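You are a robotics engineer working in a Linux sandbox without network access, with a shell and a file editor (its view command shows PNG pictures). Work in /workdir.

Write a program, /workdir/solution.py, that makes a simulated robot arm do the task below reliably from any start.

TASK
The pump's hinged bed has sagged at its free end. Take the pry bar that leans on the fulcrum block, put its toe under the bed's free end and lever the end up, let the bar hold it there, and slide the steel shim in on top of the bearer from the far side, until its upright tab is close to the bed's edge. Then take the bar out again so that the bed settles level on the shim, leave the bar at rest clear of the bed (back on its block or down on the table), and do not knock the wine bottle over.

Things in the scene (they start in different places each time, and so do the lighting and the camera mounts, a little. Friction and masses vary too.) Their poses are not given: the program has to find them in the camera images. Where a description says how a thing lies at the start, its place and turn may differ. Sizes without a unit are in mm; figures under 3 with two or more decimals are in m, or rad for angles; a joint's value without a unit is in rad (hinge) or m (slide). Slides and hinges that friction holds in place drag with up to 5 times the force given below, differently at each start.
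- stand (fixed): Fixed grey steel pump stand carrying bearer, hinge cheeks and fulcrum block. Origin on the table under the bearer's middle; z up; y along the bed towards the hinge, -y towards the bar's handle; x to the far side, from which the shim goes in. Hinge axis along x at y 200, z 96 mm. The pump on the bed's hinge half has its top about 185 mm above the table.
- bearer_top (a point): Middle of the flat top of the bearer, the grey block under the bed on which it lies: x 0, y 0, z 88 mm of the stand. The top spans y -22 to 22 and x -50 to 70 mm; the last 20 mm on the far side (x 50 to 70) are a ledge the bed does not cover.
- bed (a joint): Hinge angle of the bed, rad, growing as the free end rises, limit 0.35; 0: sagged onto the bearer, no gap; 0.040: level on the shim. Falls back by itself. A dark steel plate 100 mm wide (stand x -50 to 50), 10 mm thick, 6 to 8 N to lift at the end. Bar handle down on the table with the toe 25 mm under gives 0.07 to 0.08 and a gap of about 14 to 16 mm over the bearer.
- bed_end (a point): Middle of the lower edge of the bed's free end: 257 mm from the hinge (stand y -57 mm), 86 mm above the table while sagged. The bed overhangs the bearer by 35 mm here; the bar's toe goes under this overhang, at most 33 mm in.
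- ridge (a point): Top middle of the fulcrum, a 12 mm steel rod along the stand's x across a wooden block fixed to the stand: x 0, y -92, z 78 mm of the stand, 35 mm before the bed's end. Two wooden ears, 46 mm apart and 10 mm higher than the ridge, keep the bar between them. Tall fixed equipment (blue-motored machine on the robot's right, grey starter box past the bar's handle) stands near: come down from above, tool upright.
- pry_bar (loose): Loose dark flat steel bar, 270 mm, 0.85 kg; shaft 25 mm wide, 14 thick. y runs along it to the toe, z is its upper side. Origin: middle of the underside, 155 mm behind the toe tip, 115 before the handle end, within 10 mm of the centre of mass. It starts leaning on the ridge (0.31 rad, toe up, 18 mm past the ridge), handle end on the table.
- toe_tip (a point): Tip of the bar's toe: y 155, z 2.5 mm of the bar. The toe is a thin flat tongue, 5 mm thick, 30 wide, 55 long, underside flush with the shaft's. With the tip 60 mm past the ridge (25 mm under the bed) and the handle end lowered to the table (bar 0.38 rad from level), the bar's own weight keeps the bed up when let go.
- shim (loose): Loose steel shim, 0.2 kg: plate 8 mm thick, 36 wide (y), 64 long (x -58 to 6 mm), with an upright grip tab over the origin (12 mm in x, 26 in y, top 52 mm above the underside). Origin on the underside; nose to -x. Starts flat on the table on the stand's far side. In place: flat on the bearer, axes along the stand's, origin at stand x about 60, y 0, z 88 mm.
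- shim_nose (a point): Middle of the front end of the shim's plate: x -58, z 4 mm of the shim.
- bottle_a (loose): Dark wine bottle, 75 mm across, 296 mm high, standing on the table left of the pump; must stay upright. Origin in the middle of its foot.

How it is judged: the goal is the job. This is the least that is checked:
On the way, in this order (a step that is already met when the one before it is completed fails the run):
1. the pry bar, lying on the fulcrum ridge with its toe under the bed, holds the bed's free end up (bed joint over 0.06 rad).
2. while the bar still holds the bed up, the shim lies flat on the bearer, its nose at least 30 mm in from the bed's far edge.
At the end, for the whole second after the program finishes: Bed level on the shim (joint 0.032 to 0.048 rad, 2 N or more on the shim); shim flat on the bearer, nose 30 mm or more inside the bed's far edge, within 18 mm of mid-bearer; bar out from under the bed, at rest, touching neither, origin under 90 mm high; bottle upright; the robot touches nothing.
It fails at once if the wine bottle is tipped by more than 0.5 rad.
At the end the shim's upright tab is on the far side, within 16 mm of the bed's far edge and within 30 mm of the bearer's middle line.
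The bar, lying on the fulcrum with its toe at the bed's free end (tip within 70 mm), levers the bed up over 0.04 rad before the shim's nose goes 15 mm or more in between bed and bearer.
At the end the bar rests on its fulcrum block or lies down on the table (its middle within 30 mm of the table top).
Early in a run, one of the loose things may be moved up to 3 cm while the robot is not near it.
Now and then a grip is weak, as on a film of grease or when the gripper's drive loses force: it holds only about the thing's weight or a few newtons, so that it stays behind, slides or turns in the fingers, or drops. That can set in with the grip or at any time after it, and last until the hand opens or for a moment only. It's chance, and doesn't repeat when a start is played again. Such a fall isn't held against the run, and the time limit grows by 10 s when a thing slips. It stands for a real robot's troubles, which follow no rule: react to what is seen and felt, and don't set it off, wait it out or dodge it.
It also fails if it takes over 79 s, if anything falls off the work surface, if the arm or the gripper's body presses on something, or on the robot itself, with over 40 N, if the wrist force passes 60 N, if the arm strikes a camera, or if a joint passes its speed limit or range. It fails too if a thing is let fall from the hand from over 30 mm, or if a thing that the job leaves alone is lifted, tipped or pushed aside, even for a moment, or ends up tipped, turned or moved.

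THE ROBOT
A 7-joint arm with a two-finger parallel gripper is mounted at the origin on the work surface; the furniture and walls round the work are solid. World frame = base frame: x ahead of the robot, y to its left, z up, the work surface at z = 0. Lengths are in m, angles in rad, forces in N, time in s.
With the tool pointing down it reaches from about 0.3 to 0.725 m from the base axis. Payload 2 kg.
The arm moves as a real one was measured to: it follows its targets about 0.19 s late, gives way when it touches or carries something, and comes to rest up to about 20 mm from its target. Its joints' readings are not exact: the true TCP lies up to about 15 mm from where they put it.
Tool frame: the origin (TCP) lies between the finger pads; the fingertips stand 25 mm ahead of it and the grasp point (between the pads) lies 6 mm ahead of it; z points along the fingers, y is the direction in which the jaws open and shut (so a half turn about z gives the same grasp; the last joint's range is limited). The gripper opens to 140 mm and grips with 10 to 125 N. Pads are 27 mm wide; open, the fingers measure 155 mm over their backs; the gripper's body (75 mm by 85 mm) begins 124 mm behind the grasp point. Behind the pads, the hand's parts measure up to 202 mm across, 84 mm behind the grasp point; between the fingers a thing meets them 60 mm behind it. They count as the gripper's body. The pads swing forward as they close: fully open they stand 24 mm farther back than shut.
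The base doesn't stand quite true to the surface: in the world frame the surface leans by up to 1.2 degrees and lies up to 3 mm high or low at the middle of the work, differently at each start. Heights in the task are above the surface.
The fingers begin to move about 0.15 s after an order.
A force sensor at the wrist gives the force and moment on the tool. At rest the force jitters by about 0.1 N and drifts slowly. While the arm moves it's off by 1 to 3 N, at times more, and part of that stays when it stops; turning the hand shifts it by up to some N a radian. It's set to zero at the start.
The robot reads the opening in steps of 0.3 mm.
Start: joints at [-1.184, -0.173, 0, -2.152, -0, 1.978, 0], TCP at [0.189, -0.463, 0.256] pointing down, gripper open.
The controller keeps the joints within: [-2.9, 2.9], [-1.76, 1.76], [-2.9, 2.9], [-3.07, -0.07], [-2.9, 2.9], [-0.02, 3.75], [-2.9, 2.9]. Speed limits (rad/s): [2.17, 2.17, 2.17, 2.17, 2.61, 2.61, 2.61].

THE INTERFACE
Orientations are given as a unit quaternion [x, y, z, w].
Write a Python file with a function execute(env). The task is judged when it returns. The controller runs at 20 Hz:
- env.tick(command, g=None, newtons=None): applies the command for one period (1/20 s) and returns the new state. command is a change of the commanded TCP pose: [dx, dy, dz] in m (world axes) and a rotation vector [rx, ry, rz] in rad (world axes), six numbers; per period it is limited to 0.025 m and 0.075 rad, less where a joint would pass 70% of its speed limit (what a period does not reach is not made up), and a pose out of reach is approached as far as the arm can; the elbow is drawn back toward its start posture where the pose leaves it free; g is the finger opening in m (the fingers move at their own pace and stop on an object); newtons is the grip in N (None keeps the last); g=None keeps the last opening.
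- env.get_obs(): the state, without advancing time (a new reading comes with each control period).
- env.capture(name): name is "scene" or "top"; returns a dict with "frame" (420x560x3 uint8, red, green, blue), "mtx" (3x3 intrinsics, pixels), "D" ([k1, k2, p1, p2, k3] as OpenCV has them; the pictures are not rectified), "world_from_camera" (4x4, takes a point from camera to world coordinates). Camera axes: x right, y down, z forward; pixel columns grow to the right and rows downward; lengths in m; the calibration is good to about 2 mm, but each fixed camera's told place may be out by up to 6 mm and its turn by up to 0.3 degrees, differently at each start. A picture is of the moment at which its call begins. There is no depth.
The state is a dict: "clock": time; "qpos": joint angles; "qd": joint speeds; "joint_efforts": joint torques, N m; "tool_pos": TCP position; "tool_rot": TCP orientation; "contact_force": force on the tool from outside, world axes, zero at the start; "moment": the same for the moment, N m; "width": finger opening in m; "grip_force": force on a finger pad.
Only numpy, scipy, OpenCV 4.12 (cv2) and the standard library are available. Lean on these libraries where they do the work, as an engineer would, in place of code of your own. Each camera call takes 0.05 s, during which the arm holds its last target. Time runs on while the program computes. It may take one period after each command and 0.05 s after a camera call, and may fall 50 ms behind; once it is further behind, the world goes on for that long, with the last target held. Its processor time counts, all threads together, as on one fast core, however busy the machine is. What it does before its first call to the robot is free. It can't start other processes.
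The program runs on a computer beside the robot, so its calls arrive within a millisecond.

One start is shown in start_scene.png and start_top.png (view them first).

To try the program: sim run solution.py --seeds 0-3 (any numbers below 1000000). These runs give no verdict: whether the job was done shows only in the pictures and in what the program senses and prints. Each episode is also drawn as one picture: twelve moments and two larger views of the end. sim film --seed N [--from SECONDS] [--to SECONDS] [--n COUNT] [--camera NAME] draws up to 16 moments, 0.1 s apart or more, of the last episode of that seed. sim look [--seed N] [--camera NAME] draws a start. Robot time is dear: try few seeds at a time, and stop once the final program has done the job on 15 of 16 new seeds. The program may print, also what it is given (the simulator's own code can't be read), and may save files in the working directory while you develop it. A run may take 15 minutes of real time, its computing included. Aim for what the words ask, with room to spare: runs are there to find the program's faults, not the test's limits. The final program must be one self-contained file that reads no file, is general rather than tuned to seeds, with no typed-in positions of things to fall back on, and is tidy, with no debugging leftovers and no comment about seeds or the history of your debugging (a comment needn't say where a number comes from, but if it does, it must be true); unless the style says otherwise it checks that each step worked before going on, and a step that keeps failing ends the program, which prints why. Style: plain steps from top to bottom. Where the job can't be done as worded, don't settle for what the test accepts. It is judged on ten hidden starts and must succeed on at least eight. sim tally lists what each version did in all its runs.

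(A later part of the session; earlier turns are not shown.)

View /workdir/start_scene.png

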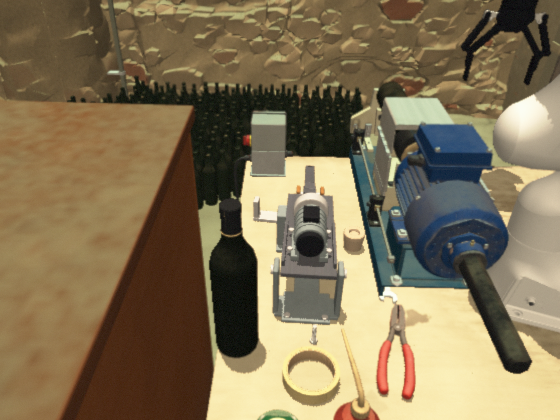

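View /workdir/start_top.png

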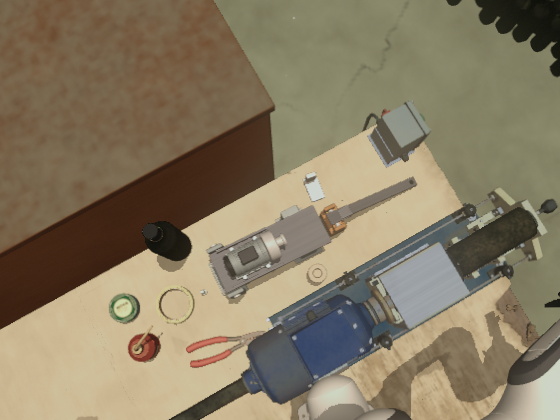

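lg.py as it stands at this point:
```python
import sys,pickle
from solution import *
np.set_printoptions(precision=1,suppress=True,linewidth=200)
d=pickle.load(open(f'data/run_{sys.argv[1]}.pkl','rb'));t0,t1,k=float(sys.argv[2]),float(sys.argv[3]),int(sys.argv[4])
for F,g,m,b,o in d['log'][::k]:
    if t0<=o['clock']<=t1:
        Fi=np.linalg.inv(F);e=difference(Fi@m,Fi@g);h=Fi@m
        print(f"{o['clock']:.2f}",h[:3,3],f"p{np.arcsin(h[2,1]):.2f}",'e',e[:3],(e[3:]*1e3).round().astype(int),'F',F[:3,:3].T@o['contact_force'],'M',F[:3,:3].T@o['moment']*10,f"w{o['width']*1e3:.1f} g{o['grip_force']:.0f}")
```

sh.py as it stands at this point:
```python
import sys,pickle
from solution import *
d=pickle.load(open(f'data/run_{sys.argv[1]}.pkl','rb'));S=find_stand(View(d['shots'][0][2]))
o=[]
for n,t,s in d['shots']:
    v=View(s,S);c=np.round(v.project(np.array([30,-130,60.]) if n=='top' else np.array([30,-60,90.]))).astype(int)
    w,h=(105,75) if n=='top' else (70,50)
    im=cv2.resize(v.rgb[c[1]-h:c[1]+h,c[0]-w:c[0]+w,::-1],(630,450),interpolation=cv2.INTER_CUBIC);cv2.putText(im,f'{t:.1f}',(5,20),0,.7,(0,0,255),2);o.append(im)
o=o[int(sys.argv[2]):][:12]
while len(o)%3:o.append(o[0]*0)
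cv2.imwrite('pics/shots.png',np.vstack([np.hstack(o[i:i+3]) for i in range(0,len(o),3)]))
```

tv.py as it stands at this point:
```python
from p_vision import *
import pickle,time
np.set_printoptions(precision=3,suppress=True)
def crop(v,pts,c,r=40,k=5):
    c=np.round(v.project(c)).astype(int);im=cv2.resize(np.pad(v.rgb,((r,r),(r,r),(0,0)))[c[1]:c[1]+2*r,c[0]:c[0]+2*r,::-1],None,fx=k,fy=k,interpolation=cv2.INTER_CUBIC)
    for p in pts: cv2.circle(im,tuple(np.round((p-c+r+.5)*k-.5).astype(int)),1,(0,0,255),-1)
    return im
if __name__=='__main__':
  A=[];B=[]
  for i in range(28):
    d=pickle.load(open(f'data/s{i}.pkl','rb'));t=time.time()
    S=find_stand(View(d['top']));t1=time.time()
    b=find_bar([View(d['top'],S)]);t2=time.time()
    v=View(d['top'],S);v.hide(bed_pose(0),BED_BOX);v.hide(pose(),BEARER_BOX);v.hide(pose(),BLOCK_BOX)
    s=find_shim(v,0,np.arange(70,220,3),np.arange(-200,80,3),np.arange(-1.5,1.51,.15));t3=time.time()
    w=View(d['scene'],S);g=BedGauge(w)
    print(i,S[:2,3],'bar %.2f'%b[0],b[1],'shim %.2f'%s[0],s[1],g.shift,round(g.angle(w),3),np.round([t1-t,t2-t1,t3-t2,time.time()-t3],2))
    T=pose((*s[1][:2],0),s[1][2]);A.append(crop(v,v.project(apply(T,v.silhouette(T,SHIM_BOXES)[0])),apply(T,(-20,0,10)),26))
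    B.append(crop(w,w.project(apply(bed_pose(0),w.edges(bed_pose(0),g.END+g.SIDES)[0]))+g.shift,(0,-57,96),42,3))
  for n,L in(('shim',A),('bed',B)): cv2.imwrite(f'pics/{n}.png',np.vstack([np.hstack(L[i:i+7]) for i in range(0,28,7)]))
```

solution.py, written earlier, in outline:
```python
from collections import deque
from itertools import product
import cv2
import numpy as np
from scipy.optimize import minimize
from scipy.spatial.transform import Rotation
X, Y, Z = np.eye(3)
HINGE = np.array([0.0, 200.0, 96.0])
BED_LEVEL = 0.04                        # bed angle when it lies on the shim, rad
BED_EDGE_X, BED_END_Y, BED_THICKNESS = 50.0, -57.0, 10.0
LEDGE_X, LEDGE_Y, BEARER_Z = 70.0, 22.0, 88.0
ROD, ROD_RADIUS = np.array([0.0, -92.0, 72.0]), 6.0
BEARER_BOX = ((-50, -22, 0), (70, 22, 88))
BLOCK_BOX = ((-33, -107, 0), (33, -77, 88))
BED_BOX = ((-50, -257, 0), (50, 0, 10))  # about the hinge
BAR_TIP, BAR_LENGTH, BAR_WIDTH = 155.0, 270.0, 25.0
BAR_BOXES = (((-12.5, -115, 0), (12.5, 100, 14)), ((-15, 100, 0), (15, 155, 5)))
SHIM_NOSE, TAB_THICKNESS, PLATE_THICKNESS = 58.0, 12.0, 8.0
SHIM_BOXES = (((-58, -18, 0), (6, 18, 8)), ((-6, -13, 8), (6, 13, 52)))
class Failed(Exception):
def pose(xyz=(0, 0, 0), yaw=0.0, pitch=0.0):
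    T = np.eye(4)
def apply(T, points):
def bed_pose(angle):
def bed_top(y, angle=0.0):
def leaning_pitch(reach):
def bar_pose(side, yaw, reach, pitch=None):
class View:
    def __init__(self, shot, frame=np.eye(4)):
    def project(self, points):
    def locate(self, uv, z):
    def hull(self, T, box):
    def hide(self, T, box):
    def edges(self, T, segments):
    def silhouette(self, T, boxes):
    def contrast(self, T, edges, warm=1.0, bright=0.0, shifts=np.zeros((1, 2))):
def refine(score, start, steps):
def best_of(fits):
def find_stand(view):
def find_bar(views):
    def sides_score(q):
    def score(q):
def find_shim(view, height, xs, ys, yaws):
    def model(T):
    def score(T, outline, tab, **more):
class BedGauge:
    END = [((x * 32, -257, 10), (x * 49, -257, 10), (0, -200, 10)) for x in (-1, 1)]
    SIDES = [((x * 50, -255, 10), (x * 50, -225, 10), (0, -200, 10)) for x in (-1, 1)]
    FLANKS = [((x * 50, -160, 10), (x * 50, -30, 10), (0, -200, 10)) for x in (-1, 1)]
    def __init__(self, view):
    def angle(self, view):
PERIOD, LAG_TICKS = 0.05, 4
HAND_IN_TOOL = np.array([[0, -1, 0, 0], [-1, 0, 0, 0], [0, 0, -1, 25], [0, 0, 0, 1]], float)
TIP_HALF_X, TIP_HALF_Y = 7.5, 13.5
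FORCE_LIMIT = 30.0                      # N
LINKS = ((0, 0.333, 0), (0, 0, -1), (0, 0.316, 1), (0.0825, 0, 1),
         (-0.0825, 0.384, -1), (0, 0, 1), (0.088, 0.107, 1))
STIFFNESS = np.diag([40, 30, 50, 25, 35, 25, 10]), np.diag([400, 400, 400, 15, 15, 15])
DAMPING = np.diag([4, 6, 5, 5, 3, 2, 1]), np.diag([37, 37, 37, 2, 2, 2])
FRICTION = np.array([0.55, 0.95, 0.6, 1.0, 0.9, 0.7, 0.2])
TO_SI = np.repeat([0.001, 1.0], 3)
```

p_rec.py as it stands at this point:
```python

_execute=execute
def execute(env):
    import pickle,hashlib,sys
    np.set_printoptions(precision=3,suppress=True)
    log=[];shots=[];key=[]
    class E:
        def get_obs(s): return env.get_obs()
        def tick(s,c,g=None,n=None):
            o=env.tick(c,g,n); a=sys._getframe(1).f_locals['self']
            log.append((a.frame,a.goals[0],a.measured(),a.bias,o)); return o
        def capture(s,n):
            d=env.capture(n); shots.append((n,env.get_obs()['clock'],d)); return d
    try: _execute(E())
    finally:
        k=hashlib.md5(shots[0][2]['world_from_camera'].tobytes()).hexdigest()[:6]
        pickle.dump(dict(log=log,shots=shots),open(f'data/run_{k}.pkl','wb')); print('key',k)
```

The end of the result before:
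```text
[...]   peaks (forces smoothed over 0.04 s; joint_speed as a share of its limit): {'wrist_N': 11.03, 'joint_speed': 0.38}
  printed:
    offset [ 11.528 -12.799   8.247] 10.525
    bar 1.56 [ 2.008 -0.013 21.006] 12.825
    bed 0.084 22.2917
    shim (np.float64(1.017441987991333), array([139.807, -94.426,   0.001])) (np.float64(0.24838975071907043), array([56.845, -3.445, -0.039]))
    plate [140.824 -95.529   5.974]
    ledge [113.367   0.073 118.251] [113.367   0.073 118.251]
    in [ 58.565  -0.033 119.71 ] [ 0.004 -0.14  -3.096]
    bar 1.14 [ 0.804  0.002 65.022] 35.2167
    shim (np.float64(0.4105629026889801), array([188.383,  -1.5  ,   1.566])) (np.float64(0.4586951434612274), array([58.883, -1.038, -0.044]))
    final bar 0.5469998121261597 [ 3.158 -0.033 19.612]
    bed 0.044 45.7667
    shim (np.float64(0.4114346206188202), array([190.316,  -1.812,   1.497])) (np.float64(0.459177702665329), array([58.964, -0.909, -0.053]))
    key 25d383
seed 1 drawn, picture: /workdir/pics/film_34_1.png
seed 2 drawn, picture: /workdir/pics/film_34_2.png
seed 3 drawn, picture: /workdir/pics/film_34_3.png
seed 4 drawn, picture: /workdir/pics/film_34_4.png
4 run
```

```bash
cd /workdir; python3 lg.py d64fa8 14 21.5 4; echo; python3 lg.py 97ddf8 14.5 22 4; echo;  python3 lg.py 97ddf8 37.5 44 4; python3 sh.py d64fa8 2
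```

View /workdir/pics/shots.png

```text
14.08 [  -4.7 -219.5   17.6] p0.00 e [-1.4  0.7 -5.6] [1 5 2] F [0.8 0.3 0.1] M [ 0.2 -0.7  0.1] w51.8 g0
14.28 [  -1.9 -219.7   22. ] p-0.00 e [ 1.3  0.4 -1.2] [0 0 4] F [0.3 0.6 0.3] M [ 0.1 -0.7 -0. ] w51.8 g0
14.48 [  -2.4 -221.9   24.7] p-0.00 e [ 0.8 -1.7  1.5] [-1 -4 -1] F [ 0.   0.5 -0.4] M [-0.2 -0.3  0. ] w42.1 g0
14.68 [  -4.5 -221.6   24.6] p-0.00 e [-1.3 -1.4  1.4] [0 1 2] F [ 0.2 -1.3  0.1] M [-5.3  1.4  0.1] w23.0 g51
14.88 [  -4.4 -221.6   24.6] p0.00 e [-1.1 -1.4  1.3] [0 0 2] F [-1.1 -0.8  2.1] M [-3.7  6.3  0.6] w23.0 g51
15.08 [  -4.3 -221.6   24.5] p0.00 e [-1.1 -1.4  1.3] [1 0 1] F [-1.  -0.2  2.7] M [-0.8  4.7 -0.1] w23.0 g51
15.28 [  -4.3 -221.8   24.6] p-0.01 e [-1.2  0.3 -1.4] [5 2 3] F [ 0.5 -0.1 -0.7] M [ 4.6 -0.7 -0.3] w23.0 g51
15.48 [  -4.2 -222.4   25.1] p-0.04 e [-1.4  1.7 -7. ] [21  4  2] F [ 1.4  0.3 -3.7] M [ 9.8 -4.4 -1. ] w23.0 g51
15.68 [  -4.4 -224.3   30. ] p-0.10 e [ -2.1   2.2 -11.5] [30  9 -2] F [ 1.1  1.3 -4.7] M [10.9 -2.9 -0.5] w23.0 g51
15.88 [  -3.  -227.1   42.7] p-0.18 e [-1.4  1.5 -9.9] [28  8  0] F [ 0.9  0.5 -5.8] M [10.5 -3.2 -0.5] w23.0 g50
16.08 [  -2.2 -228.6   54.6] p-0.27 e [-1.2  1.1 -9.2] [25  4 -1] F [ 0.7 -1.  -6.6] M [10.5 -3.6 -0.3] w23.0 g50
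16.28 [  -1.7 -227.2   65. ] p-0.34 e [-1.3  2.8 -8.5] [27  3  0] F [ 0.6  0.5 -7.2] M [15.  -1.4 -0.3] w23.0 g50
16.48 [  -1.4 -224.5   72.6] p-0.39 e [-1.3  5.3 -7.3] [20  6  1] F [-0.4  1.6 -7.3] M [20.4 -0.4 -0.3] w23.0 g50
16.68 [  -0.6 -226.7   76.7] p-0.42 e [-0.6  3.  -4.8] [4 4 1] F [ 0.3  1.1 -7.3] M [19.7 -1.2 -0.1] w23.0 g50
16.88 [  -0.4 -227.1   77.2] p-0.42 e [-0.4  2.6 -4.3] [2 4 1] F [ 0.1  0.9 -8. ] M [19.8 -1.  -0.3] w23.0 g50
17.08 [  -0.2 -227.1   78.6] p-0.42 e [-0.2 -1.  -2.6] [ 1  1 -2] F [ 0.1  0.1 -7.9] M [18.7 -1.1 -0.2] w23.0 g50
17.28 [  -0.7 -221.5   79.6] p-0.42 e [-0.7 -3.9 -0.7] [ 0 -1 -5] F [ 0.5  0.  -7.7] M [19.1 -1.1 -0.2] w23.0 g50
17.48 [  -0.6 -210.3   79.2] p-0.42 e [-0.6 -3.5 -0. ] [ 0  0 -2] F [ 0.7  0.6 -8. ] M [19.8 -1.1 -0.2] w23.0 g50
17.68 [  -0.3 -198.5   78.2] p-0.42 e [-0.3 -1.8  0. ] [0 0 0] F [ 0.1  1.3 -8.1] M [20.4 -1.  -0.2] w23.0 g50
17.88 [   0.3 -190.7   77.4] p-0.42 e [ 0.3 -0.4 -0.1] [ 0 -2  1] F [ 0.8  1.4 -7.9] M [21.7 -0.9 -0.4] w23.0 g50
18.08 [   0.6 -189.8   77.3] p-0.42 e [ 0.6 -0.4 -0.2] [ 0 -1  1] F [ 0.5  0.8 -8. ] M [20.  -1.2 -0.2] w23.0 g50
18.28 [   0.3 -189.7   77.2] p-0.42 e [ 0.3 -0.4 -0.2] [-1 -1  0] F [ 0.5  0.5 -7.4] M [19.2 -1.1 -0.1] w23.0 g50
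18.48 [   0.1 -187.9   76.1] p-0.41 e [0.1 1.5 0.7] [ -9  -4 -10] F [ 0.1  1.2 -7.6] M [19.3 -1.1 -0.3] w23.0 g50
18.68 [  -0.  -187.4   73.1] p-0.37 e [-0.   2.1  1.9] [-16  -4 -10] F [ 0.5  0.6 -7.8] M [17.2 -1.3 -0.3] w23.0 g50
18.88 [  -0.3 -187.4   66.7] p-0.31 e [-0.3  1.9  1.3] [-19  -1  -7] F [  0.9   0.9 -10.1] M [14.2 -3.6 -0.7] w23.0 g50
19.08 [  -0.  -186.9   59. ] p-0.25 e [-0.   1.7  0.4] [-21   1  -3] F [ 0.5  2.6 -9.3] M [14.4 -2.2 -1.1] w23.0 g50
19.28 [  -0.6 -186.2   53.9] p-0.18 e [-0.6  1.1  2.5] [-27   5  -2] F [ 1.   2.6 -9.5] M [10.3 -1.7 -0.5] w23.0 g50
19.48 [  -1.1 -185.2   48. ] p-0.10 e [-1.1  0.4  3.5] [-24   7   0] F [-0.3  2.7 -9.1] M [ 7.5 -0.6 -0.6] w23.0 g50
19.68 [  -1.3 -183.5   41. ] p-0.03 e [-1.3  0.   2.6] [-18   6   4] F [-1.6  3.3 -8.3] M [4.6 2.1 0. ] w23.0 g50
19.88 [  -1.5 -181.8   35.4] p0.03 e [-1.5 -0.1  1.7] [-12   5   8] F [-1.1  2.9 -8.5] M [2.3 4.1 1.2] w23.0 g50
20.08 [  -1.6 -180.6   32.1] p0.07 e [-1.6 -0.2  1.3] [-4  4 10] F [-2.7  3.9 -6.6] M [3.1 8.8 2.2] w23.0 g50
20.28 [  -1.4 -180.6   32.1] p0.08 e [-1.4 -0.5  1.9] [-1  0  6] F [-3.1  4.1 -6. ] M [ 3.  10.3  3.6] w23.0 g50
20.48 [  -1.4 -180.6   32. ] p0.08 e [-1.4 -0.5  1.9] [-1  0  6] F [-3.2  4.  -5.6] M [ 3.6 10.5  3.6] w23.0 g50
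20.68 [   7.  -186.8   37.3] p0.07 e [ 7.  -6.8  7.1] [-12 -18   2] F [ 0.5 -0.4  1.4] M [-2.3 -1.1 -0.1] w51.8 g0
20.88 [   8.7 -188.3   39.6] p0.07 e [ 8.7 -8.2  9.5] [-13 -19   2] F [ 0.  -0.1 -0.4] M [-1.5 -0.4  0.1] w51.8 g0
21.08 [   5.1 -185.6   43.1] p0.07 e [ 5.1 -5.5 -2.4] [  2 -10   4] F [ 0.1 -0.4 -2.1] M [-2.  -0.3  0.1] w51.8 g0
21.28 [   2.8 -184.5   77.6] p0.05 e [  2.8  -4.4 -17.5] [14 -5  5] F [ 0.8 -0.3 -1.7] M [-1.1 -0.1  0.1] w51.8 g0
21.48 [   6.3 -183.   139.3] p0.02 e [ 6.3 -2.9 -5.4] [  9 -10   5] F [1.2 0.1 1.4] M [-0.4 -1.3  0.1] w51.8 g0

14.66 [   2.6 -225.8   21. ] p0.00 e [ 1.6  0.5 -1.3] [ 0 -1  2] F [0.7 0.3 0.4] M [ 0.2 -0.7 -0. ] w51.8 g0
14.86 [   2.4 -227.6   23.8] p-0.00 e [ 1.3 -1.4  1.4] [-1 -4 -1] F [-0.3  0.1 -0.1] M [ 0.  -0.5 -0. ] w51.8 g0
15.06 [   1.8 -226.8   23.1] p0.00 e [ 0.8 -0.6  0.7] [ 0 -3  1] F [-0.2  0.2 -0. ] M [ 0.1 -0.5 -0. ] w51.8 g0
15.26 [   2.3 -225.8   22.9] p0.00 e [1.2 0.4 0.6] [ 0 -2  4] F [-12.4  -0.1   7.9] M [-4.9 42.7  3.3] w29.8 g6
15.46 [  -0.8 -226.2   23. ] p0.00 e [-1.8  0.   0.6] [2 3 4] F [-1.4  0.2  0.3] M [-0.7  4.4  0.9] w23.0 g51
15.66 [  -0.7 -226.2   22.9] p0.00 e [-1.7  0.   0.6] [3 2 4] F [-2.   0.3  1.1] M [-0.1  5.8  1. ] w23.0 g51
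15.86 [  -0.7 -226.3   22.9] p0.00 e [-1.8 -0.   0.6] [2 3 4] F [-1.2  1.4  2. ] M [4.6 3.2 0.4] w23.0 g51
16.06 [  -0.6 -226.5   23.1] p-0.01 e [-1.6  0.7 -2.5] [8 3 4] F [ 0.5  1.1 -0.7] M [ 9.9 -2.8  0.8] w23.0 g51
16.26 [  -1.1 -227.5   23.9] p-0.05 e [-1.9  2.  -8.8] [24  5 -2] F [ 0.4  0.3 -4.4] M [10.2 -2.9 -0.6] w23.0 g51
16.46 [  -0.1 -230.1   31.4] p-0.12 e [ -0.7   1.8 -11.4] [28  8 -1] F [ 0.   0.  -4.9] M [10.3 -2.3  0. ] w23.0 g51
16.66 [   1.  -232.8   44.8] p-0.20 e [ 0.6  1.  -9.5] [24  5 -1] F [ 1.2 -0.5 -6.4] M [10.5 -4.1 -0.5] w23.0 g50
16.86 [   1.5 -234.1   57. ] p-0.28 e [ 1.3  0.7 -8.5] [21  0 -4] F [ 0.2 -0.8 -6.5] M [12.5 -3.2 -0.5] w23.0 g50
17.06 [  -0.3 -232.9   66.8] p-0.35 e [-0.4  2.  -7.9] [22  2 -2] F [ 0.8  0.2 -7.2] M [16.7 -3.1 -0.2] w23.0 g50
17.26 [  -2.3 -232.1   73.8] p-0.39 e [-2.3  2.6 -6.3] [14  5 -2] F [-0.3  1.  -8.1] M [20.  -1.2 -0.2] w23.0 g50
17.46 [  -1.6 -233.4   76.7] p-0.41 e [-1.6  1.3 -4.1] [2 4 0] F [ 0.2  0.2 -8.6] M [19.3 -2.2  0.2] w23.0 g50
17.66 [  -1.3 -233.5   77.1] p-0.41 e [-1.3  0.9 -3.7] [2 4 0] F [-0.2 -0.4 -8.6] M [18.5 -1.7  0.1] w23.0 g50
17.86 [  -0.6 -230.4   78.4] p-0.41 e [-0.6 -1.8 -1.8] [ 2  1 -3] F [-0.2 -0.1 -7.9] M [18.6 -1.9  0.3] w23.0 g50
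18.06 [  -0.4 -221.3   78.9] p-0.41 e [-0.4 -3.6 -0.2] [ 0  0 -1] F [ 0.  -0.3 -7.8] M [18.8 -1.7  0.2] w23.0 g50
18.26 [  -0.5 -208.3   78. ] p-0.41 e [-0.5 -3.   0.1] [ 0  1 -1] F [ 0.6  0.2 -7.7] M [19.5 -1.7  0.1] w23.0 g50
18.46 [  -0.  -195.6   76.7] p-0.41 e [-0.  -1.1 -0.1] [1 0 1] F [ 0.2  0.5 -8. ] M [20.  -1.6  0.2] w23.0 g50
18.66 [   0.8 -188.4   75.7] p-0.41 e [ 0.8  0.3 -0.5] [ 2 -2  1] F [ 0.8  0.6 -7.9] M [20.  -3.2  0.9] w23.0 g50
18.86 [   0.5 -188.2   75.6] p-0.41 e [ 0.5  0.2 -0.6] [ 1 -1  0] F [ 0.2  0.  -7.9] M [18.7 -1.5 -0. ] w23.0 g50
19.06 [   0.3 -188.2   75.5] p-0.41 e [ 0.3  0.2 -0.3] [-2  0  0] F [-0.1  0.3 -8.3] M [18.9 -1.7  0.2] w23.0 g50
19.26 [   0.4 -186.4   74.4] p-0.40 e [0.4 2.  1.2] [-13  -4  -9] F [-0.1  0.4 -7.9] M [18.7 -1.9  0.2] w23.0 g50
19.46 [   0.  -186.5   71. ] p-0.35 e [0.  1.9 2.4] [-18  -3  -9] F [ 0.9  0.9 -9.8] M [17.6 -3.1 -0.1] w23.0 g50
19.66 [  -0.5 -186.4   63.2] p-0.29 e [-0.5  1.6  0.6] [-19  -1  -8] F [-0.5  1.6 -8.1] M [14.5  0.6 -1.3] w23.0 g50
19.86 [  -0.5 -186.    56.9] p-0.22 e [-0.5  1.1  1.2] [-24   0  -3] F [-0.4  1.9 -9.4] M [10.7 -2.7 -0.7] w23.0 g50
20.06 [  -0.9 -185.3   52. ] p-0.15 e [-0.9  0.3  3.3] [-27   7  -1] F [-0.6  2.3 -8.8] M [ 8.  -1.4 -0.6] w23.0 g50
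20.26 [  -1.3 -184.    45.2] p-0.08 e [-1.3 -0.3  3.2] [-22   7   1] F [-0.3  2.9 -8.4] M [ 6.9 -1.  -0.3] w23.0 g50
20.46 [  -1.6 -182.3   38.5] p-0.01 e [-1.6 -0.6  2.2] [-16   5   5] F [-0.8  3.3 -8.2] M [3.8 0.9 0.4] w23.0 g50
20.66 [  -1.7 -180.6   33.4] p0.05 e [-1.7 -0.8  1.3] [-10   4   8] F [-1.2  3.1 -8.3] M [1.4 2.4 1.3] w23.0 g50
20.86 [  -1.4 -180.1   31.3] p0.08 e [-1.4 -1.3  1.6] [-4  2  9] F [-3.5  3.2 -5.9] M [3.1 8.5 3.2] w23.0 g50
21.06 [  -1.1 -180.2   31.2] p0.09 e [-1.1 -1.7  1.8] [-2  0  6] F [-2.9  2.1 -6.5] M [-2.4  7.2  3.4] w23.0 g50
21.26 [  -1.1 -180.2   31.2] p0.09 e [-1.1 -1.6  1.7] [-2  0  6] F [-1.2  1.2 -0.9] M [-0.9  1.   0.1] w32.7 g0
21.46 [   7.9 -185.3   37.6] p0.08 e [ 7.9 -6.7  8.2] [-10 -18   3] F [ 0.5 -0.5  0.7] M [-2.2 -1.3 -0.1] w51.8 g0
21.66 [   8.2 -185.5   38.1] p0.08 e [ 8.2 -6.9  8.6] [-10 -18   3] F [-0.1 -0.2 -0.4] M [-1.8 -0.4 -0. ] w51.8 g0
21.86 [   3.5 -183.    47.4] p0.08 e [ 3.5 -4.4 -7.9] [ 8 -5  4] F [ 0.2 -1.4 -1.6] M [-1.9 -0.6  0.1] w51.8 g0

37.56 [   2.5 -175.3   29.7] p-0.00 e [ 0.4 -0.3 -1.4] [ 0  0 -5] F [-0.2  0.   0.4] M [-0.  -0.6 -0. ] w51.8 g0
37.76 [   3.1 -176.1   32.6] p-0.00 e [ 1.  -1.1  1.6] [-1 -4 -4] F [-13.   -2.9  10.6] M [-10.7  52.1   4.9] w29.8 g7
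37.96 [   0.5 -175.8   32.6] p-0.00 e [-1.6 -0.8  1.5] [0 3 4] F [-2.5 -0.9  1.7] M [-2.   5.9  2.6] w23.0 g49
38.16 [   0.6 -175.9   32.6] p0.00 e [-1.5 -0.9  1.6] [0 2 4] F [-2.8 -1.   2.5] M [-2.   7.6  2.9] w23.0 g49
38.36 [   0.6 -175.9   32.6] p0.00 e [-1.5 -0.8  1.5] [1 2 3] F [-1.8  0.1  1.7] M [1.5 4.4 1.9] w23.0 g49
38.56 [   0.7 -176.1   32.7] p-0.01 e [-1.3  0.4 -1.2] [8 2 6] F [-0.9  1.1  0.9] M [8.1 1.5 1.4] w23.0 g49
38.76 [   0.8 -177.5   34.6] p-0.04 e [-1.   0.5 -3. ] [18  1  5] F [-1.   0.9  0.3] M [8.  0.8 1.5] w23.0 g49
38.96 [   0.9 -180.7   39.4] p-0.10 e [-0.5 -0.8 -3.3] [19  3  3] F [-0.7 -0.4  0.5] M [7.4 1.7 1. ] w23.0 g49
39.16 [   1.2 -182.4   45.9] p-0.17 e [ 0.2 -0.8 -2.6] [17  2  0] F [-0.5 -0.7 -2. ] M [ 7.4 -0.2  0.8] w23.0 g49
39.36 [   0.7 -183.3   50.3] p-0.23 e [ 0.2 -0.3 -4. ] [17  0 -4] F [-0.2 -1.8 -1.8] M [ 8.4 -1.1  0.5] w23.0 g49
39.56 [   1.  -184.    54.9] p-0.28 e [ 0.8 -0.2 -4.1] [15 -1 -5] F [ 0.3 -2.1 -3.7] M [ 6.5 -3.   0.1] w23.0 g49
39.76 [   1.1 -184.2   58.6] p-0.32 e [ 1.  -0.1 -3.2] [ 9 -2 -4] F [ 0.4 -2.3 -3.9] M [ 6.3 -3.7  0.2] w23.0 g49
39.96 [   1.3 -184.3   60. ] p-0.33 e [ 1.3 -0.2 -2.2] [ 1 -1 -2] F [ 0.9 -1.8 -4.6] M [ 8.5 -5.5  0.1] w23.0 g49
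40.16 [   1.3 -184.3   60. ] p-0.33 e [ 1.3  0.1 -2.2] [ 2 -1 -2] F [ 0.9 -2.  -4.9] M [ 8.6 -5.2  0.2] w23.0 g49
40.36 [   1.3 -184.4   60.1] p-0.33 e [ 1.3  5.6 -1.8] [ 1 -1 -2] F [ 0.5  1.9 -4.8] M [19.9 -3.7  0.2] w23.0 g49
40.56 [   1.1 -186.3   59.5] p-0.33 e [ 1.1 14.1 -1.7] [ 4 -2 -5] F [-0.   2.7 -4.8] M [22.6 -2.3  0.2] w23.0 g49
40.76 [   0.1 -200.2   58.4] p-0.33 e [ 0.1 12.2 -2.1] [ 4 -1 -5] F [ 0.7  2.  -5.2] M [19.8 -2.   0. ] w23.0 g49
40.96 [  -1.2 -217.4   56.9] p-0.33 e [-1.2  5.5 -2.9] [ 2  2 -5] F [ 0.7  0.3 -6.6] M [18.2 -2.1  0.2] w23.0 g49
41.16 [  -1.7 -226.7   56.6] p-0.33 e [-1.7  1.7 -2.9] [ 2  6 -5] F [ 0.3 -0.5 -7.3] M [14.7 -2.6  0.3] w23.0 g49
41.36 [  -2.  -228.    56.9] p-0.33 e [-2.   0.7 -2.7] [ 2  6 -2] F [-0.1  0.2 -8.4] M [16.3 -1.8  0.2] w23.0 g49
41.56 [  -1.4 -227.7   56.9] p-0.33 e [-1.4  0.9 -2.3] [ 1  4 -1] F [ 0.  -0.3 -8.5] M [16.  -1.9  0.2] w23.0 g49
41.76 [  -0.7 -226.9   56.6] p-0.32 e [-0.7  1.6 -0.7] [-3  3 -1] F [-0.1  0.5 -8. ] M [15.3 -1.7  0.1] w23.0 g49
41.96 [   0.3 -227.8   53.9] p-0.30 e [0.3 0.2 0.3] [-8  1 -1] F [ 0.2  0.5 -8.3] M [14.  -1.7  0.1] w23.0 g49
42.16 [  -0.  -228.9   49.5] p-0.27 e [-0.  -1.6  0.6] [-12   1  -1] F [-0.  -0.3 -8. ] M [12.2 -1.5  0. ] w23.0 g49
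42.36 [  -0.4 -228.7   44.9] p-0.23 e [-0.4 -2.4  1.3] [-15   1  -1] F [ 0.3 -0.4 -7.7] M [10.4 -1.3 -0. ] w23.0 g49
42.56 [  -0.6 -226.5   40.1] p-0.19 e [-0.6 -1.4  1.9] [-14   3  -1] F [ 0.3 -0.1 -7.6] M [ 8.6 -1.6  0.1] w23.0 g49
42.76 [  -0.1 -224.5   34.9] p-0.15 e [-0.1 -0.9  2. ] [-12   1   1] F [-0.3  0.3 -8.4] M [ 6.4 -1.6  0. ] w23.0 g49
42.96 [   0.  -223.2   29.8] p-0.11 e [ 0.  -1.   1.4] [-9  1  2] F [-0.4 -0.4 -8.3] M [ 4.6 -1.4 -0. ] w23.0 g49
43.16 [   0.3 -222.4   26.4] p-0.08 e [ 0.3 -1.4  1.4] [-7  0  1] F [-1.5  0.2 -4.5] M [-0.   3.6 -1.7] w23.0 g49
43.36 [   0.3 -223.    28.2] p-0.07 e [ 0.3 -2.7  5.1] [-7 -4 -1] F [-1.8  0.1 -4.1] M [-0.9  5.1 -1.8] w23.0 g49
43.56 [   0.2 -222.8   28. ] p-0.06 e [ 0.2 -2.6  5.1] [-5 -5 -1] F [-1.4 -0.4 -3.5] M [-4.   4.6 -1.7] w23.0 g49
43.76 [   0.1 -222.4   27.3] p-0.06 e [ 0.1 -2.2  4.4] [-5 -4 -1] F [-0.3 -0.5 -0.2] M [1.4 0.2 0. ] w33.0 g0
43.96 [   4.1 -221.3   28.9] p-0.06 e [ 4.1 -1.1  6. ] [-6 -8  4] F [-0.  -0.  -0.3] M [ 1.9 -0.7  0.1] w51.8 g0
```

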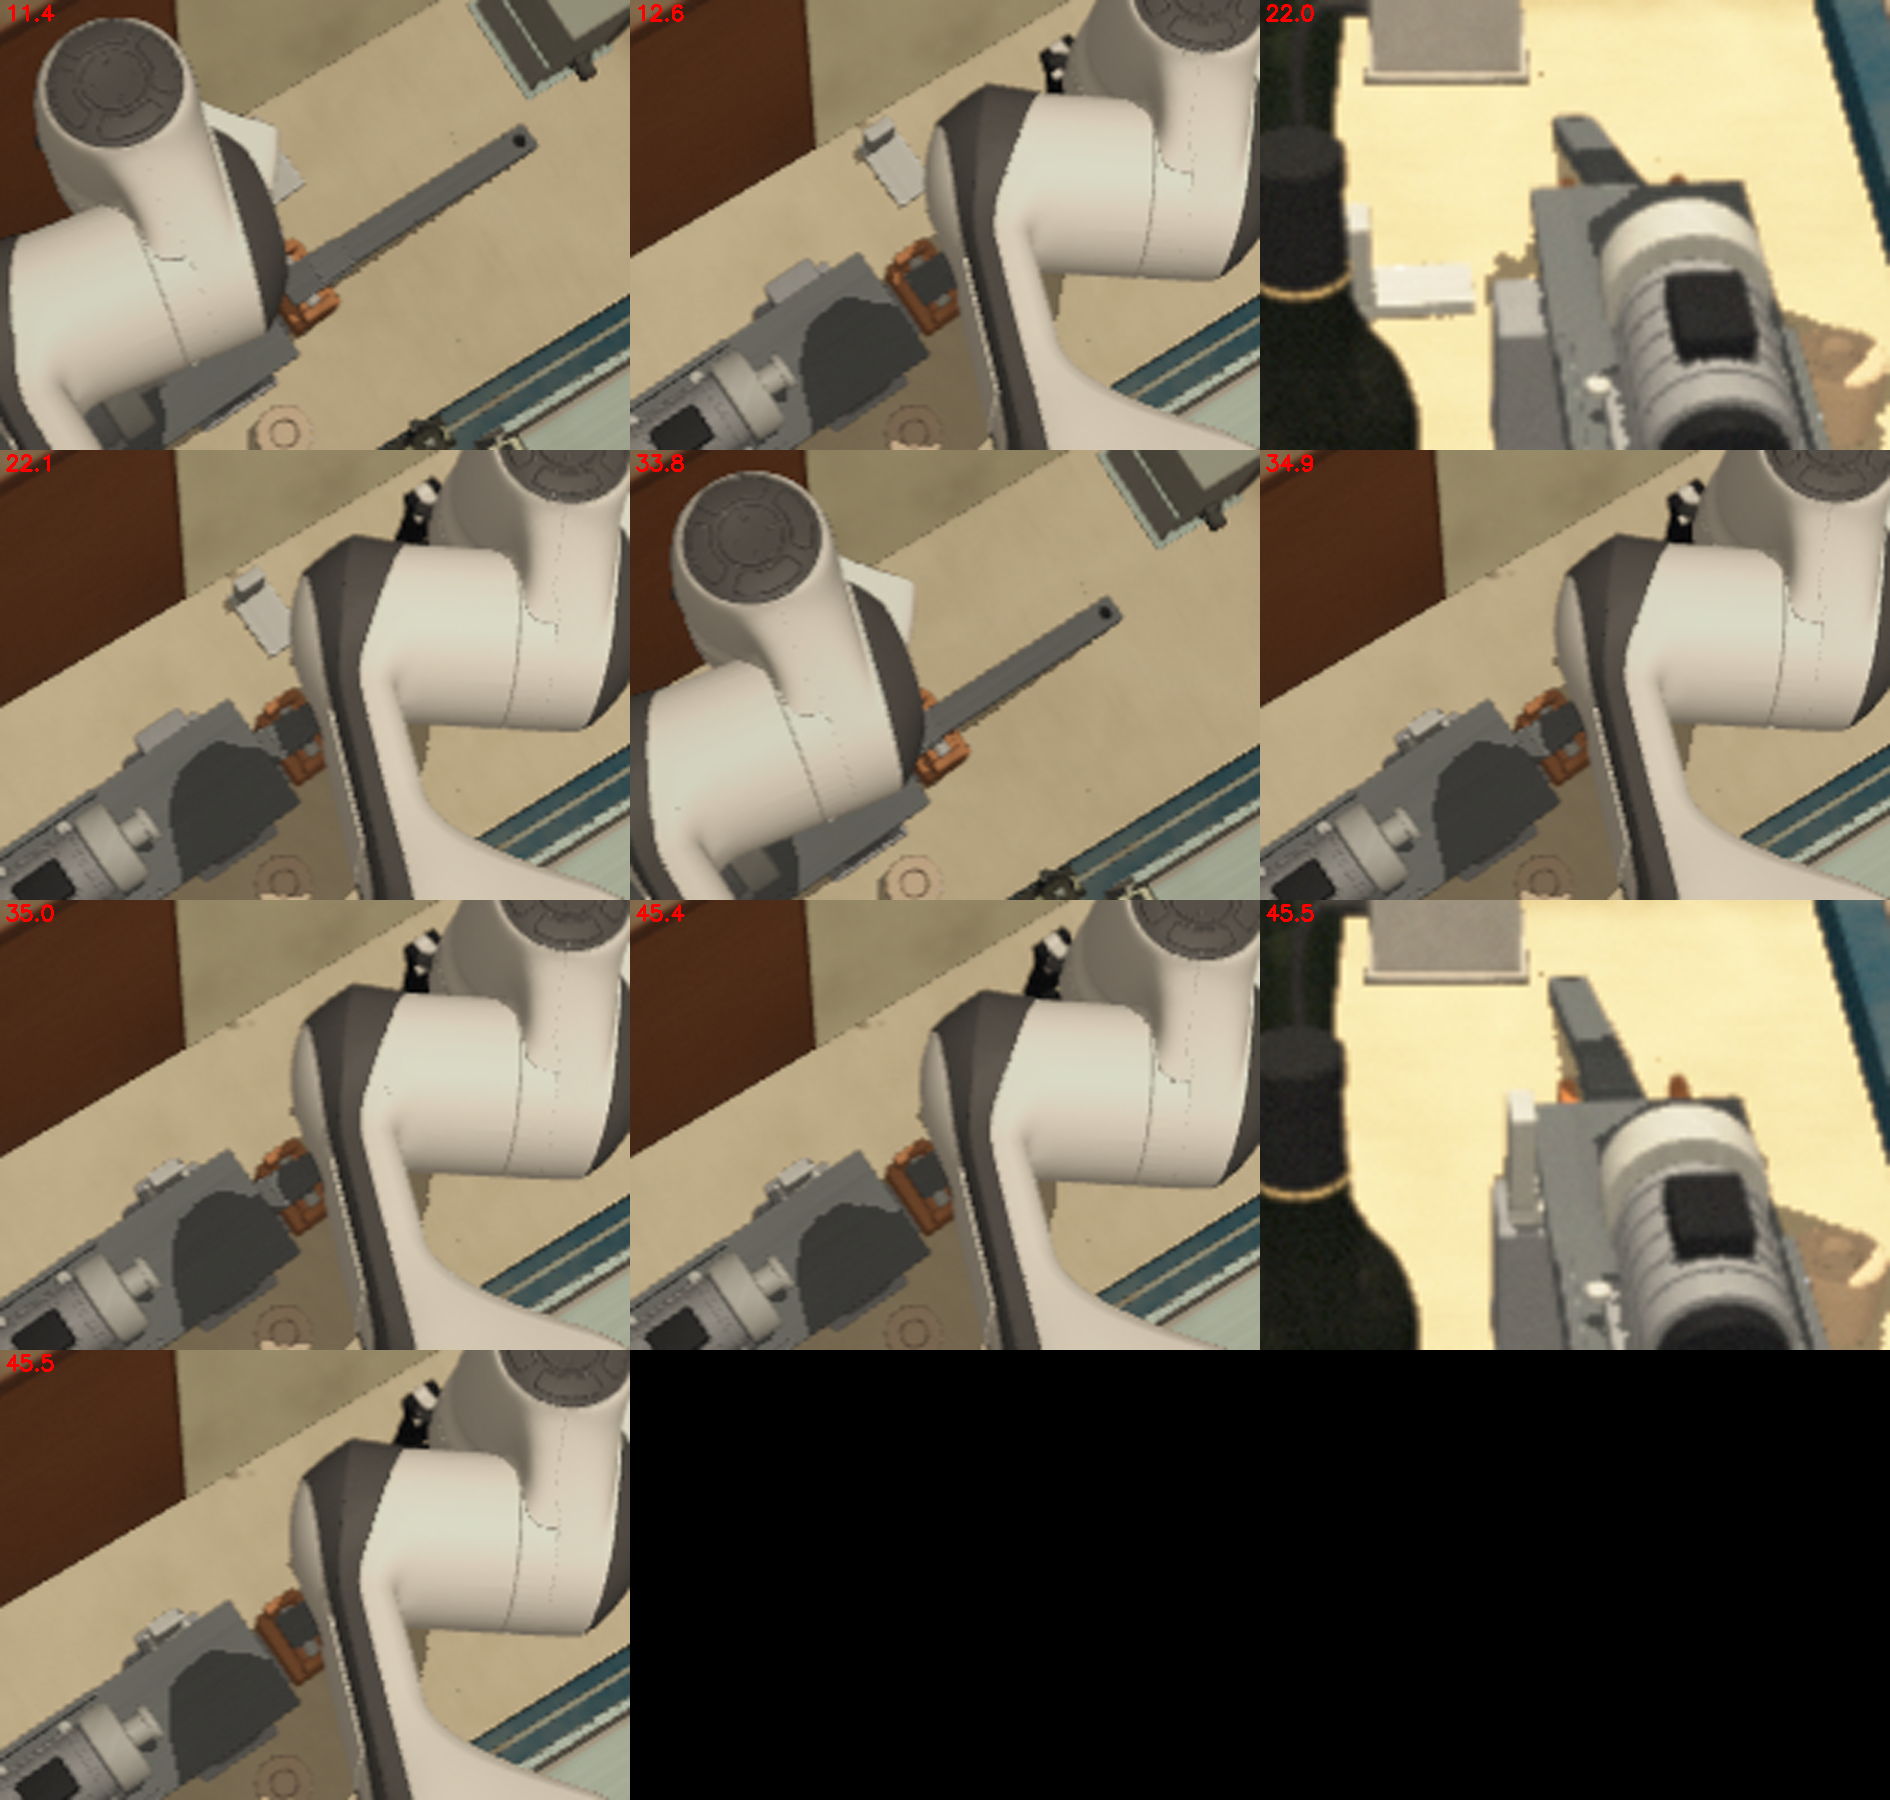

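```bash
cd /workdir; cat > chk.py <<'E'
import sys,pickle
from solution import *
from tv import crop
A=[];B=[]
for k in sys.argv[1:]:
    d=pickle.load(open(f'data/run_{k}.pkl','rb'));S=find_stand(View(d['shots'][0][2]));g=BedGauge(View(d['shots'][1][2],S))
    sc=[View(s,S) for n,t,s in d['shots'] if n=='scene'];tp=[View(s,S) for n,t,s in d['shots'] if n=='top']
    w=sc[-1];T=pose((59,0,88));e=w.silhouette(T,SHIM_BOXES[1:])
    xs=np.arange(54,68,.5);f=[w.contrast(pose((x,0,88)),e,1,0,g.shift)[0] for x in xs];x=xs[np.argmax(f)]
    e2=sc[1].edges(bed_pose(0),2*g.END+g.SIDES)
    print(k,'scene x',x,round(max(f),2),'empty',round(sc[1].contrast(pose((x,0,88)),e,1,0,g.shift)[0],2),[round(float(sc[1].contrast(bed_pose(a),e2,1,1,g.shift)[0]),2) for a in np.arange(.06,.1,.004)])
    A.append(crop(w,w.project(apply(T,e[0]))+g.shift,(55,0,110),24,8))
    v=tp[-1];B.append(crop(v,v.project(apply(T,v.silhouette(T,SHIM_BOXES[1:])[0])),(55,0,110),16,12))
cv2.imwrite('pics/chk.png',np.vstack([np.hstack(A),np.hstack(B)]))
E
python3 chk.py ce26c7 d64fa8 97ddf8 ff53bc 25d383; python3 lg.py 97ddf8 6.5 10.6 2
```

View /workdir/pics/chk.png

```text
ce26c7 scene x 56.5 0.43 empty -0.14 [0.32, 0.39, 0.52, 0.64, 0.86, 1.04, 1.15, 1.16, 1.17, 1.12, 0.97]
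d64fa8 scene x 56.5 0.22 empty -0.19 [1.39, 1.59, 1.66, 1.64, 1.61, 1.5, 1.3, 1.02, 0.73, 0.4, 0.27]
97ddf8 scene x 58.0 0.45 empty -0.03 [0.77, 0.94, 1.2, 1.44, 1.62, 1.7, 1.73, 1.68, 1.54, 1.31, 1.01]
ff53bc scene x 58.5 0.4 empty -0.14 [0.95, 1.11, 1.18, 1.23, 1.2, 1.1, 0.97, 0.87, 0.67, 0.56, 0.46]
25d383 scene x 59.0 0.59 empty -0.04 [0.72, 0.88, 1.09, 1.25, 1.35, 1.43, 1.46, 1.38, 1.23, 1.07, 0.88]
6.59 [ 86.2  -1.9 116. ] p-0.00 e [-10.8  -0.1   4. ] [-2 -5  4] F [1.2 0.3 0.1] M [ 0.9 -2.6 -0. ] w-0.0 g0
6.69 [100.9   2.  111.9] p0.00 e [-2.6  2.  -0.1] [ 0 -4  2] F [1.7 0.3 0.1] M [ 1.1 -3.1  0.1] w-0.0 g0
6.79 [106.5   1.5 105.2] p-0.00 e [ 3.   1.5 -0.2] [ 0 -3 -1] F [0.8 0.2 0.2] M [ 0.4 -1.2  0.1] w-0.0 g0
6.89 [106.   -1.4  95.6] p-0.00 e [ 2.5 -1.4  3.6] [-2  1 -4] F [ 0.4 -0.6  0.8] M [-0.2 -1.1  0. ] w-0.0 g0
6.99 [104.9  -3.3  85.2] p-0.00 e [ 1.4 -3.3  4.3] [-1  3 -6] F [ 0.2 -1.  -0.8] M [-0.4 -1.5  0.2] w-0.0 g0
7.09 [102.1  -2.9  78.2] p0.00 e [-1.4 -2.9 -0.8] [ 1  6 -7] F [-0.5 -0.5 -0.7] M [ 0.  -0.7 -0. ] w-0.0 g0
7.19 [102.   -1.2  76.4] p0.00 e [-1.5 -1.2 -2.6] [ 0  4 -4] F [ 0.2 -0.1  0.2] M [ 0.3 -1.3 -0. ] w-0.0 g0
7.29 [103.    0.5  76.4] p-0.00 e [-0.5  0.5 -2.6] [-2  2  0] F [-0.4  0.2  0.1] M [ 0.5 -1.1  0.1] w-0.0 g0
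7.39 [103.3   1.7  76.9] p-0.00 e [ 1.3  1.7 -2.1] [-1  1 -1] F [ 0.1  0.5 -0.1] M [ 0.6 -1.2  0. ] w-0.0 g0
7.49 [102.1   1.2  77.7] p0.00 e [ 3.   1.2 -1.3] [ 1  1 -7] F [0.1 0.1 0.1] M [ 0.2 -1.  -0. ] w-0.0 g0
7.59 [99.6 -0.6 78.5] p0.00 e [ 3.6 -0.6 -0.5] [  1   0 -10] F [ 0.1 -0.4  0.5] M [-0.2 -1.  -0. ] w-0.0 g0
7.69 [96.7 -1.9 79. ] p0.00 e [ 3.7 -1.9 -0. ] [ 0 -1 -9] F [-0.3 -0.5 -0.2] M [-0.2 -1.   0.1] w-0.0 g0
7.79 [93.4 -1.7 79.1] p-0.00 e [ 3.3 -1.7  0.1] [ 0 -1 -7] F [ 0.   0.2 -0.2] M [ 0.  -1.  -0.1] w0.0 g0
7.89 [89.9 -0.5 79. ] p-0.00 e [ 2.8 -0.5 -0. ] [ 0 -1 -5] F [-0.2 -0.5 -0.1] M [ 0.4 -0.8  0. ] w-0.0 g0
7.99 [86.5  0.6 79. ] p-0.00 e [ 2.3  0.6 -0. ] [-1  0 -3] F [-0.1  0.2  0.2] M [ 0.5 -0.9  0. ] w-0.0 g0
8.09 [83.1  0.7 79. ] p-0.00 e [1.9 0.7 0. ] [-1  0 -2] F [0.1 0.3 0.7] M [ 0.3 -0.9 -0. ] w-0.0 g0
8.19 [80.5  0.1 79.1] p-0.00 e [2.2 0.1 0.1] [-1 -2 -2] F [ 2.4  0.3 -1.4] M [ 1.9 -8.6 -0. ] w-0.0 g1
8.29 [80.3  0.2 79.3] p0.00 e [5.1 0.2 0.3] [ 0 -9 -1] F [ 4.3  0.6 -2.8] M [  1.7 -16.5  -0.1] w-0.0 g2
8.39 [77.5  0.2 79.3] p-0.00 e [-0.2  0.   0. ] [-1 -1  1] F [ 5.4 -0.3 -3.2] M [  0.  -17.6   0.1] w-0.0 g2
8.49 [78.1  0.3 79.5] p-0.00 e [0.4 0.1 0.2] [-2 -3  2] F [-0.5 -0.7 -0.4] M [0.2 0.3 0. ] w-0.0 g0
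8.59 [79.   0.6 80.4] p-0.00 e [-3.6  0.5  1.2] [-2 -3  3] F [ 0.  -0.4 -0.6] M [ 0.2 -0.6  0. ] w-0.0 g0
8.69 [83.8  0.9 81.4] p-0.00 e [-3.7  0.9  2.4] [ 0 -4  5] F [0.4 0.4 0.1] M [ 1.  -1.7  0.1] w-0.0 g0
8.79 [88.  -1.7 81. ] p0.00 e [0.5 4.7 2. ] [ 0 -6  2] F [0.3 0.5 0.4] M [ 1.7 -1.1  0.1] w-0.0 g0
8.89 [ 88.3 -10.5  79.9] p-0.00 e [ 0.8 11.2  0.9] [ 0 -2 -2] F [ 0.   0.8 -0.1] M [ 1.3 -0.9  0. ] w-0.0 g0
8.99 [ 87.9 -25.5  79.3] p-0.00 e [ 0.4 14.3  0.3] [-2  3 -3] F [-0.7  0.5  0.6] M [ 0.6 -0.9 -0. ] w-0.0 g0
9.09 [ 87.8 -44.2  79. ] p-0.00 e [ 0.3 10.9  0. ] [-4  3 -4] F [-0.2 -1.3  0.2] M [-1.  -0.9 -0. ] w-0.0 g0
9.19 [ 87.4 -60.6  78.7] p-0.00 e [-0.1  0.9 -0.3] [-3  1 -6] F [ 0.6 -1.7 -0.3] M [-1.8 -1.4  0. ] w-0.0 g0
9.29 [ 83.3 -68.7  77.8] p0.00 e [ 2.3 -7.2 -1.2] [ 0  0 -7] F [ 0.3 -1.7 -0.3] M [-1.5 -1.2  0. ] w-0.0 g0
9.39 [ 76.3 -68.7  76.6] p0.00 e [ 5.4 -7.2 -2.4] [ 2  1 -4] F [-1.2 -0.6 -0.4] M [-0.   1.1  0. ] w0.0 g0
9.49 [ 70.7 -65.1  77. ] p0.00 e [ 1.7 -3.6 -2. ] [ 2  5 -1] F [-0.3 -0.3 -0.2] M [ 0.3 -0.7  0. ] w-0.0 g0
9.59 [ 68.9 -61.6  78.4] p0.00 e [-0.1 -0.1 -0.6] [1 4 5] F [-0.3  0.1  0.1] M [ 0.6 -0.9 -0. ] w-0.0 g0
9.69 [ 68.7 -60.   79.6] p-0.00 e [-0.3  1.5  0.6] [-1  0  8] F [ 0.  -0.3  0.3] M [ 0.1 -0.8  0.1] w-0.0 g0
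9.79 [ 68.3 -59.3  79.9] p-0.00 e [-0.7 -0.8  0.9] [-1 -1  9] F [-0.3 -0.3  0.3] M [ 0.1 -0.5  0. ] w-0.0 g0
9.89 [ 68.  -58.   79.5] p-0.00 e [-1.  -2.4  0.5] [-1  0  9] F [-0.2 -0.4 -0.4] M [-0.1 -0.8 -0. ] w-0.0 g0
9.99 [ 68.5 -55.8  79.4] p-0.00 e [-0.5 -3.2  0.4] [-1  0  8] F [-0.  -0.4  0.3] M [-0.1 -0.9  0. ] w-0.0 g0
10.09 [ 68.8 -52.4  78.9] p-0.00 e [-0.2 -2.8 -0.1] [-1  1  7] F [ 0.3 -0.7 -0.1] M [ 0.1 -1.   0. ] w-0.0 g0
10.19 [ 68.6 -48.5  78.3] p-0.00 e [-0.4 -1.8 -0.7] [0 3 5] F [-0.3 -0.4 -0.3] M [ 0.3 -1.   0. ] w-0.0 g0
10.29 [ 68.7 -44.9  78.1] p-0.00 e [-0.3 -1.2 -0.9] [0 2 4] F [-0.6 -5.2 -1.9] M [-19.    1.8   0.8] w0.0 g3
10.39 [ 68.6 -35.5  78.2] p-0.00 e [-0.1 -0.1 -0. ] [ 0 -1 -2] F [ 0.3 -2.9 -1.2] M [-10.4  -2.8   0.2] w-0.0 g2
10.49 [ 68.6 -35.8  78.2] p-0.00 e [-0.2 -0.4 -0. ] [-1 -2 -3] F [-0.5 -0.  -0.6] M [ 0.7 -0.8  0.1] w-0.0 g0
10.59 [ 68.4 -37.   78.5] p-0.00 e [-0.4  3.3  0.3] [-1  0 -5] F [-0. -0. -0.] M [ 0.7 -0.8 -0. ] w-0.0 g0
```

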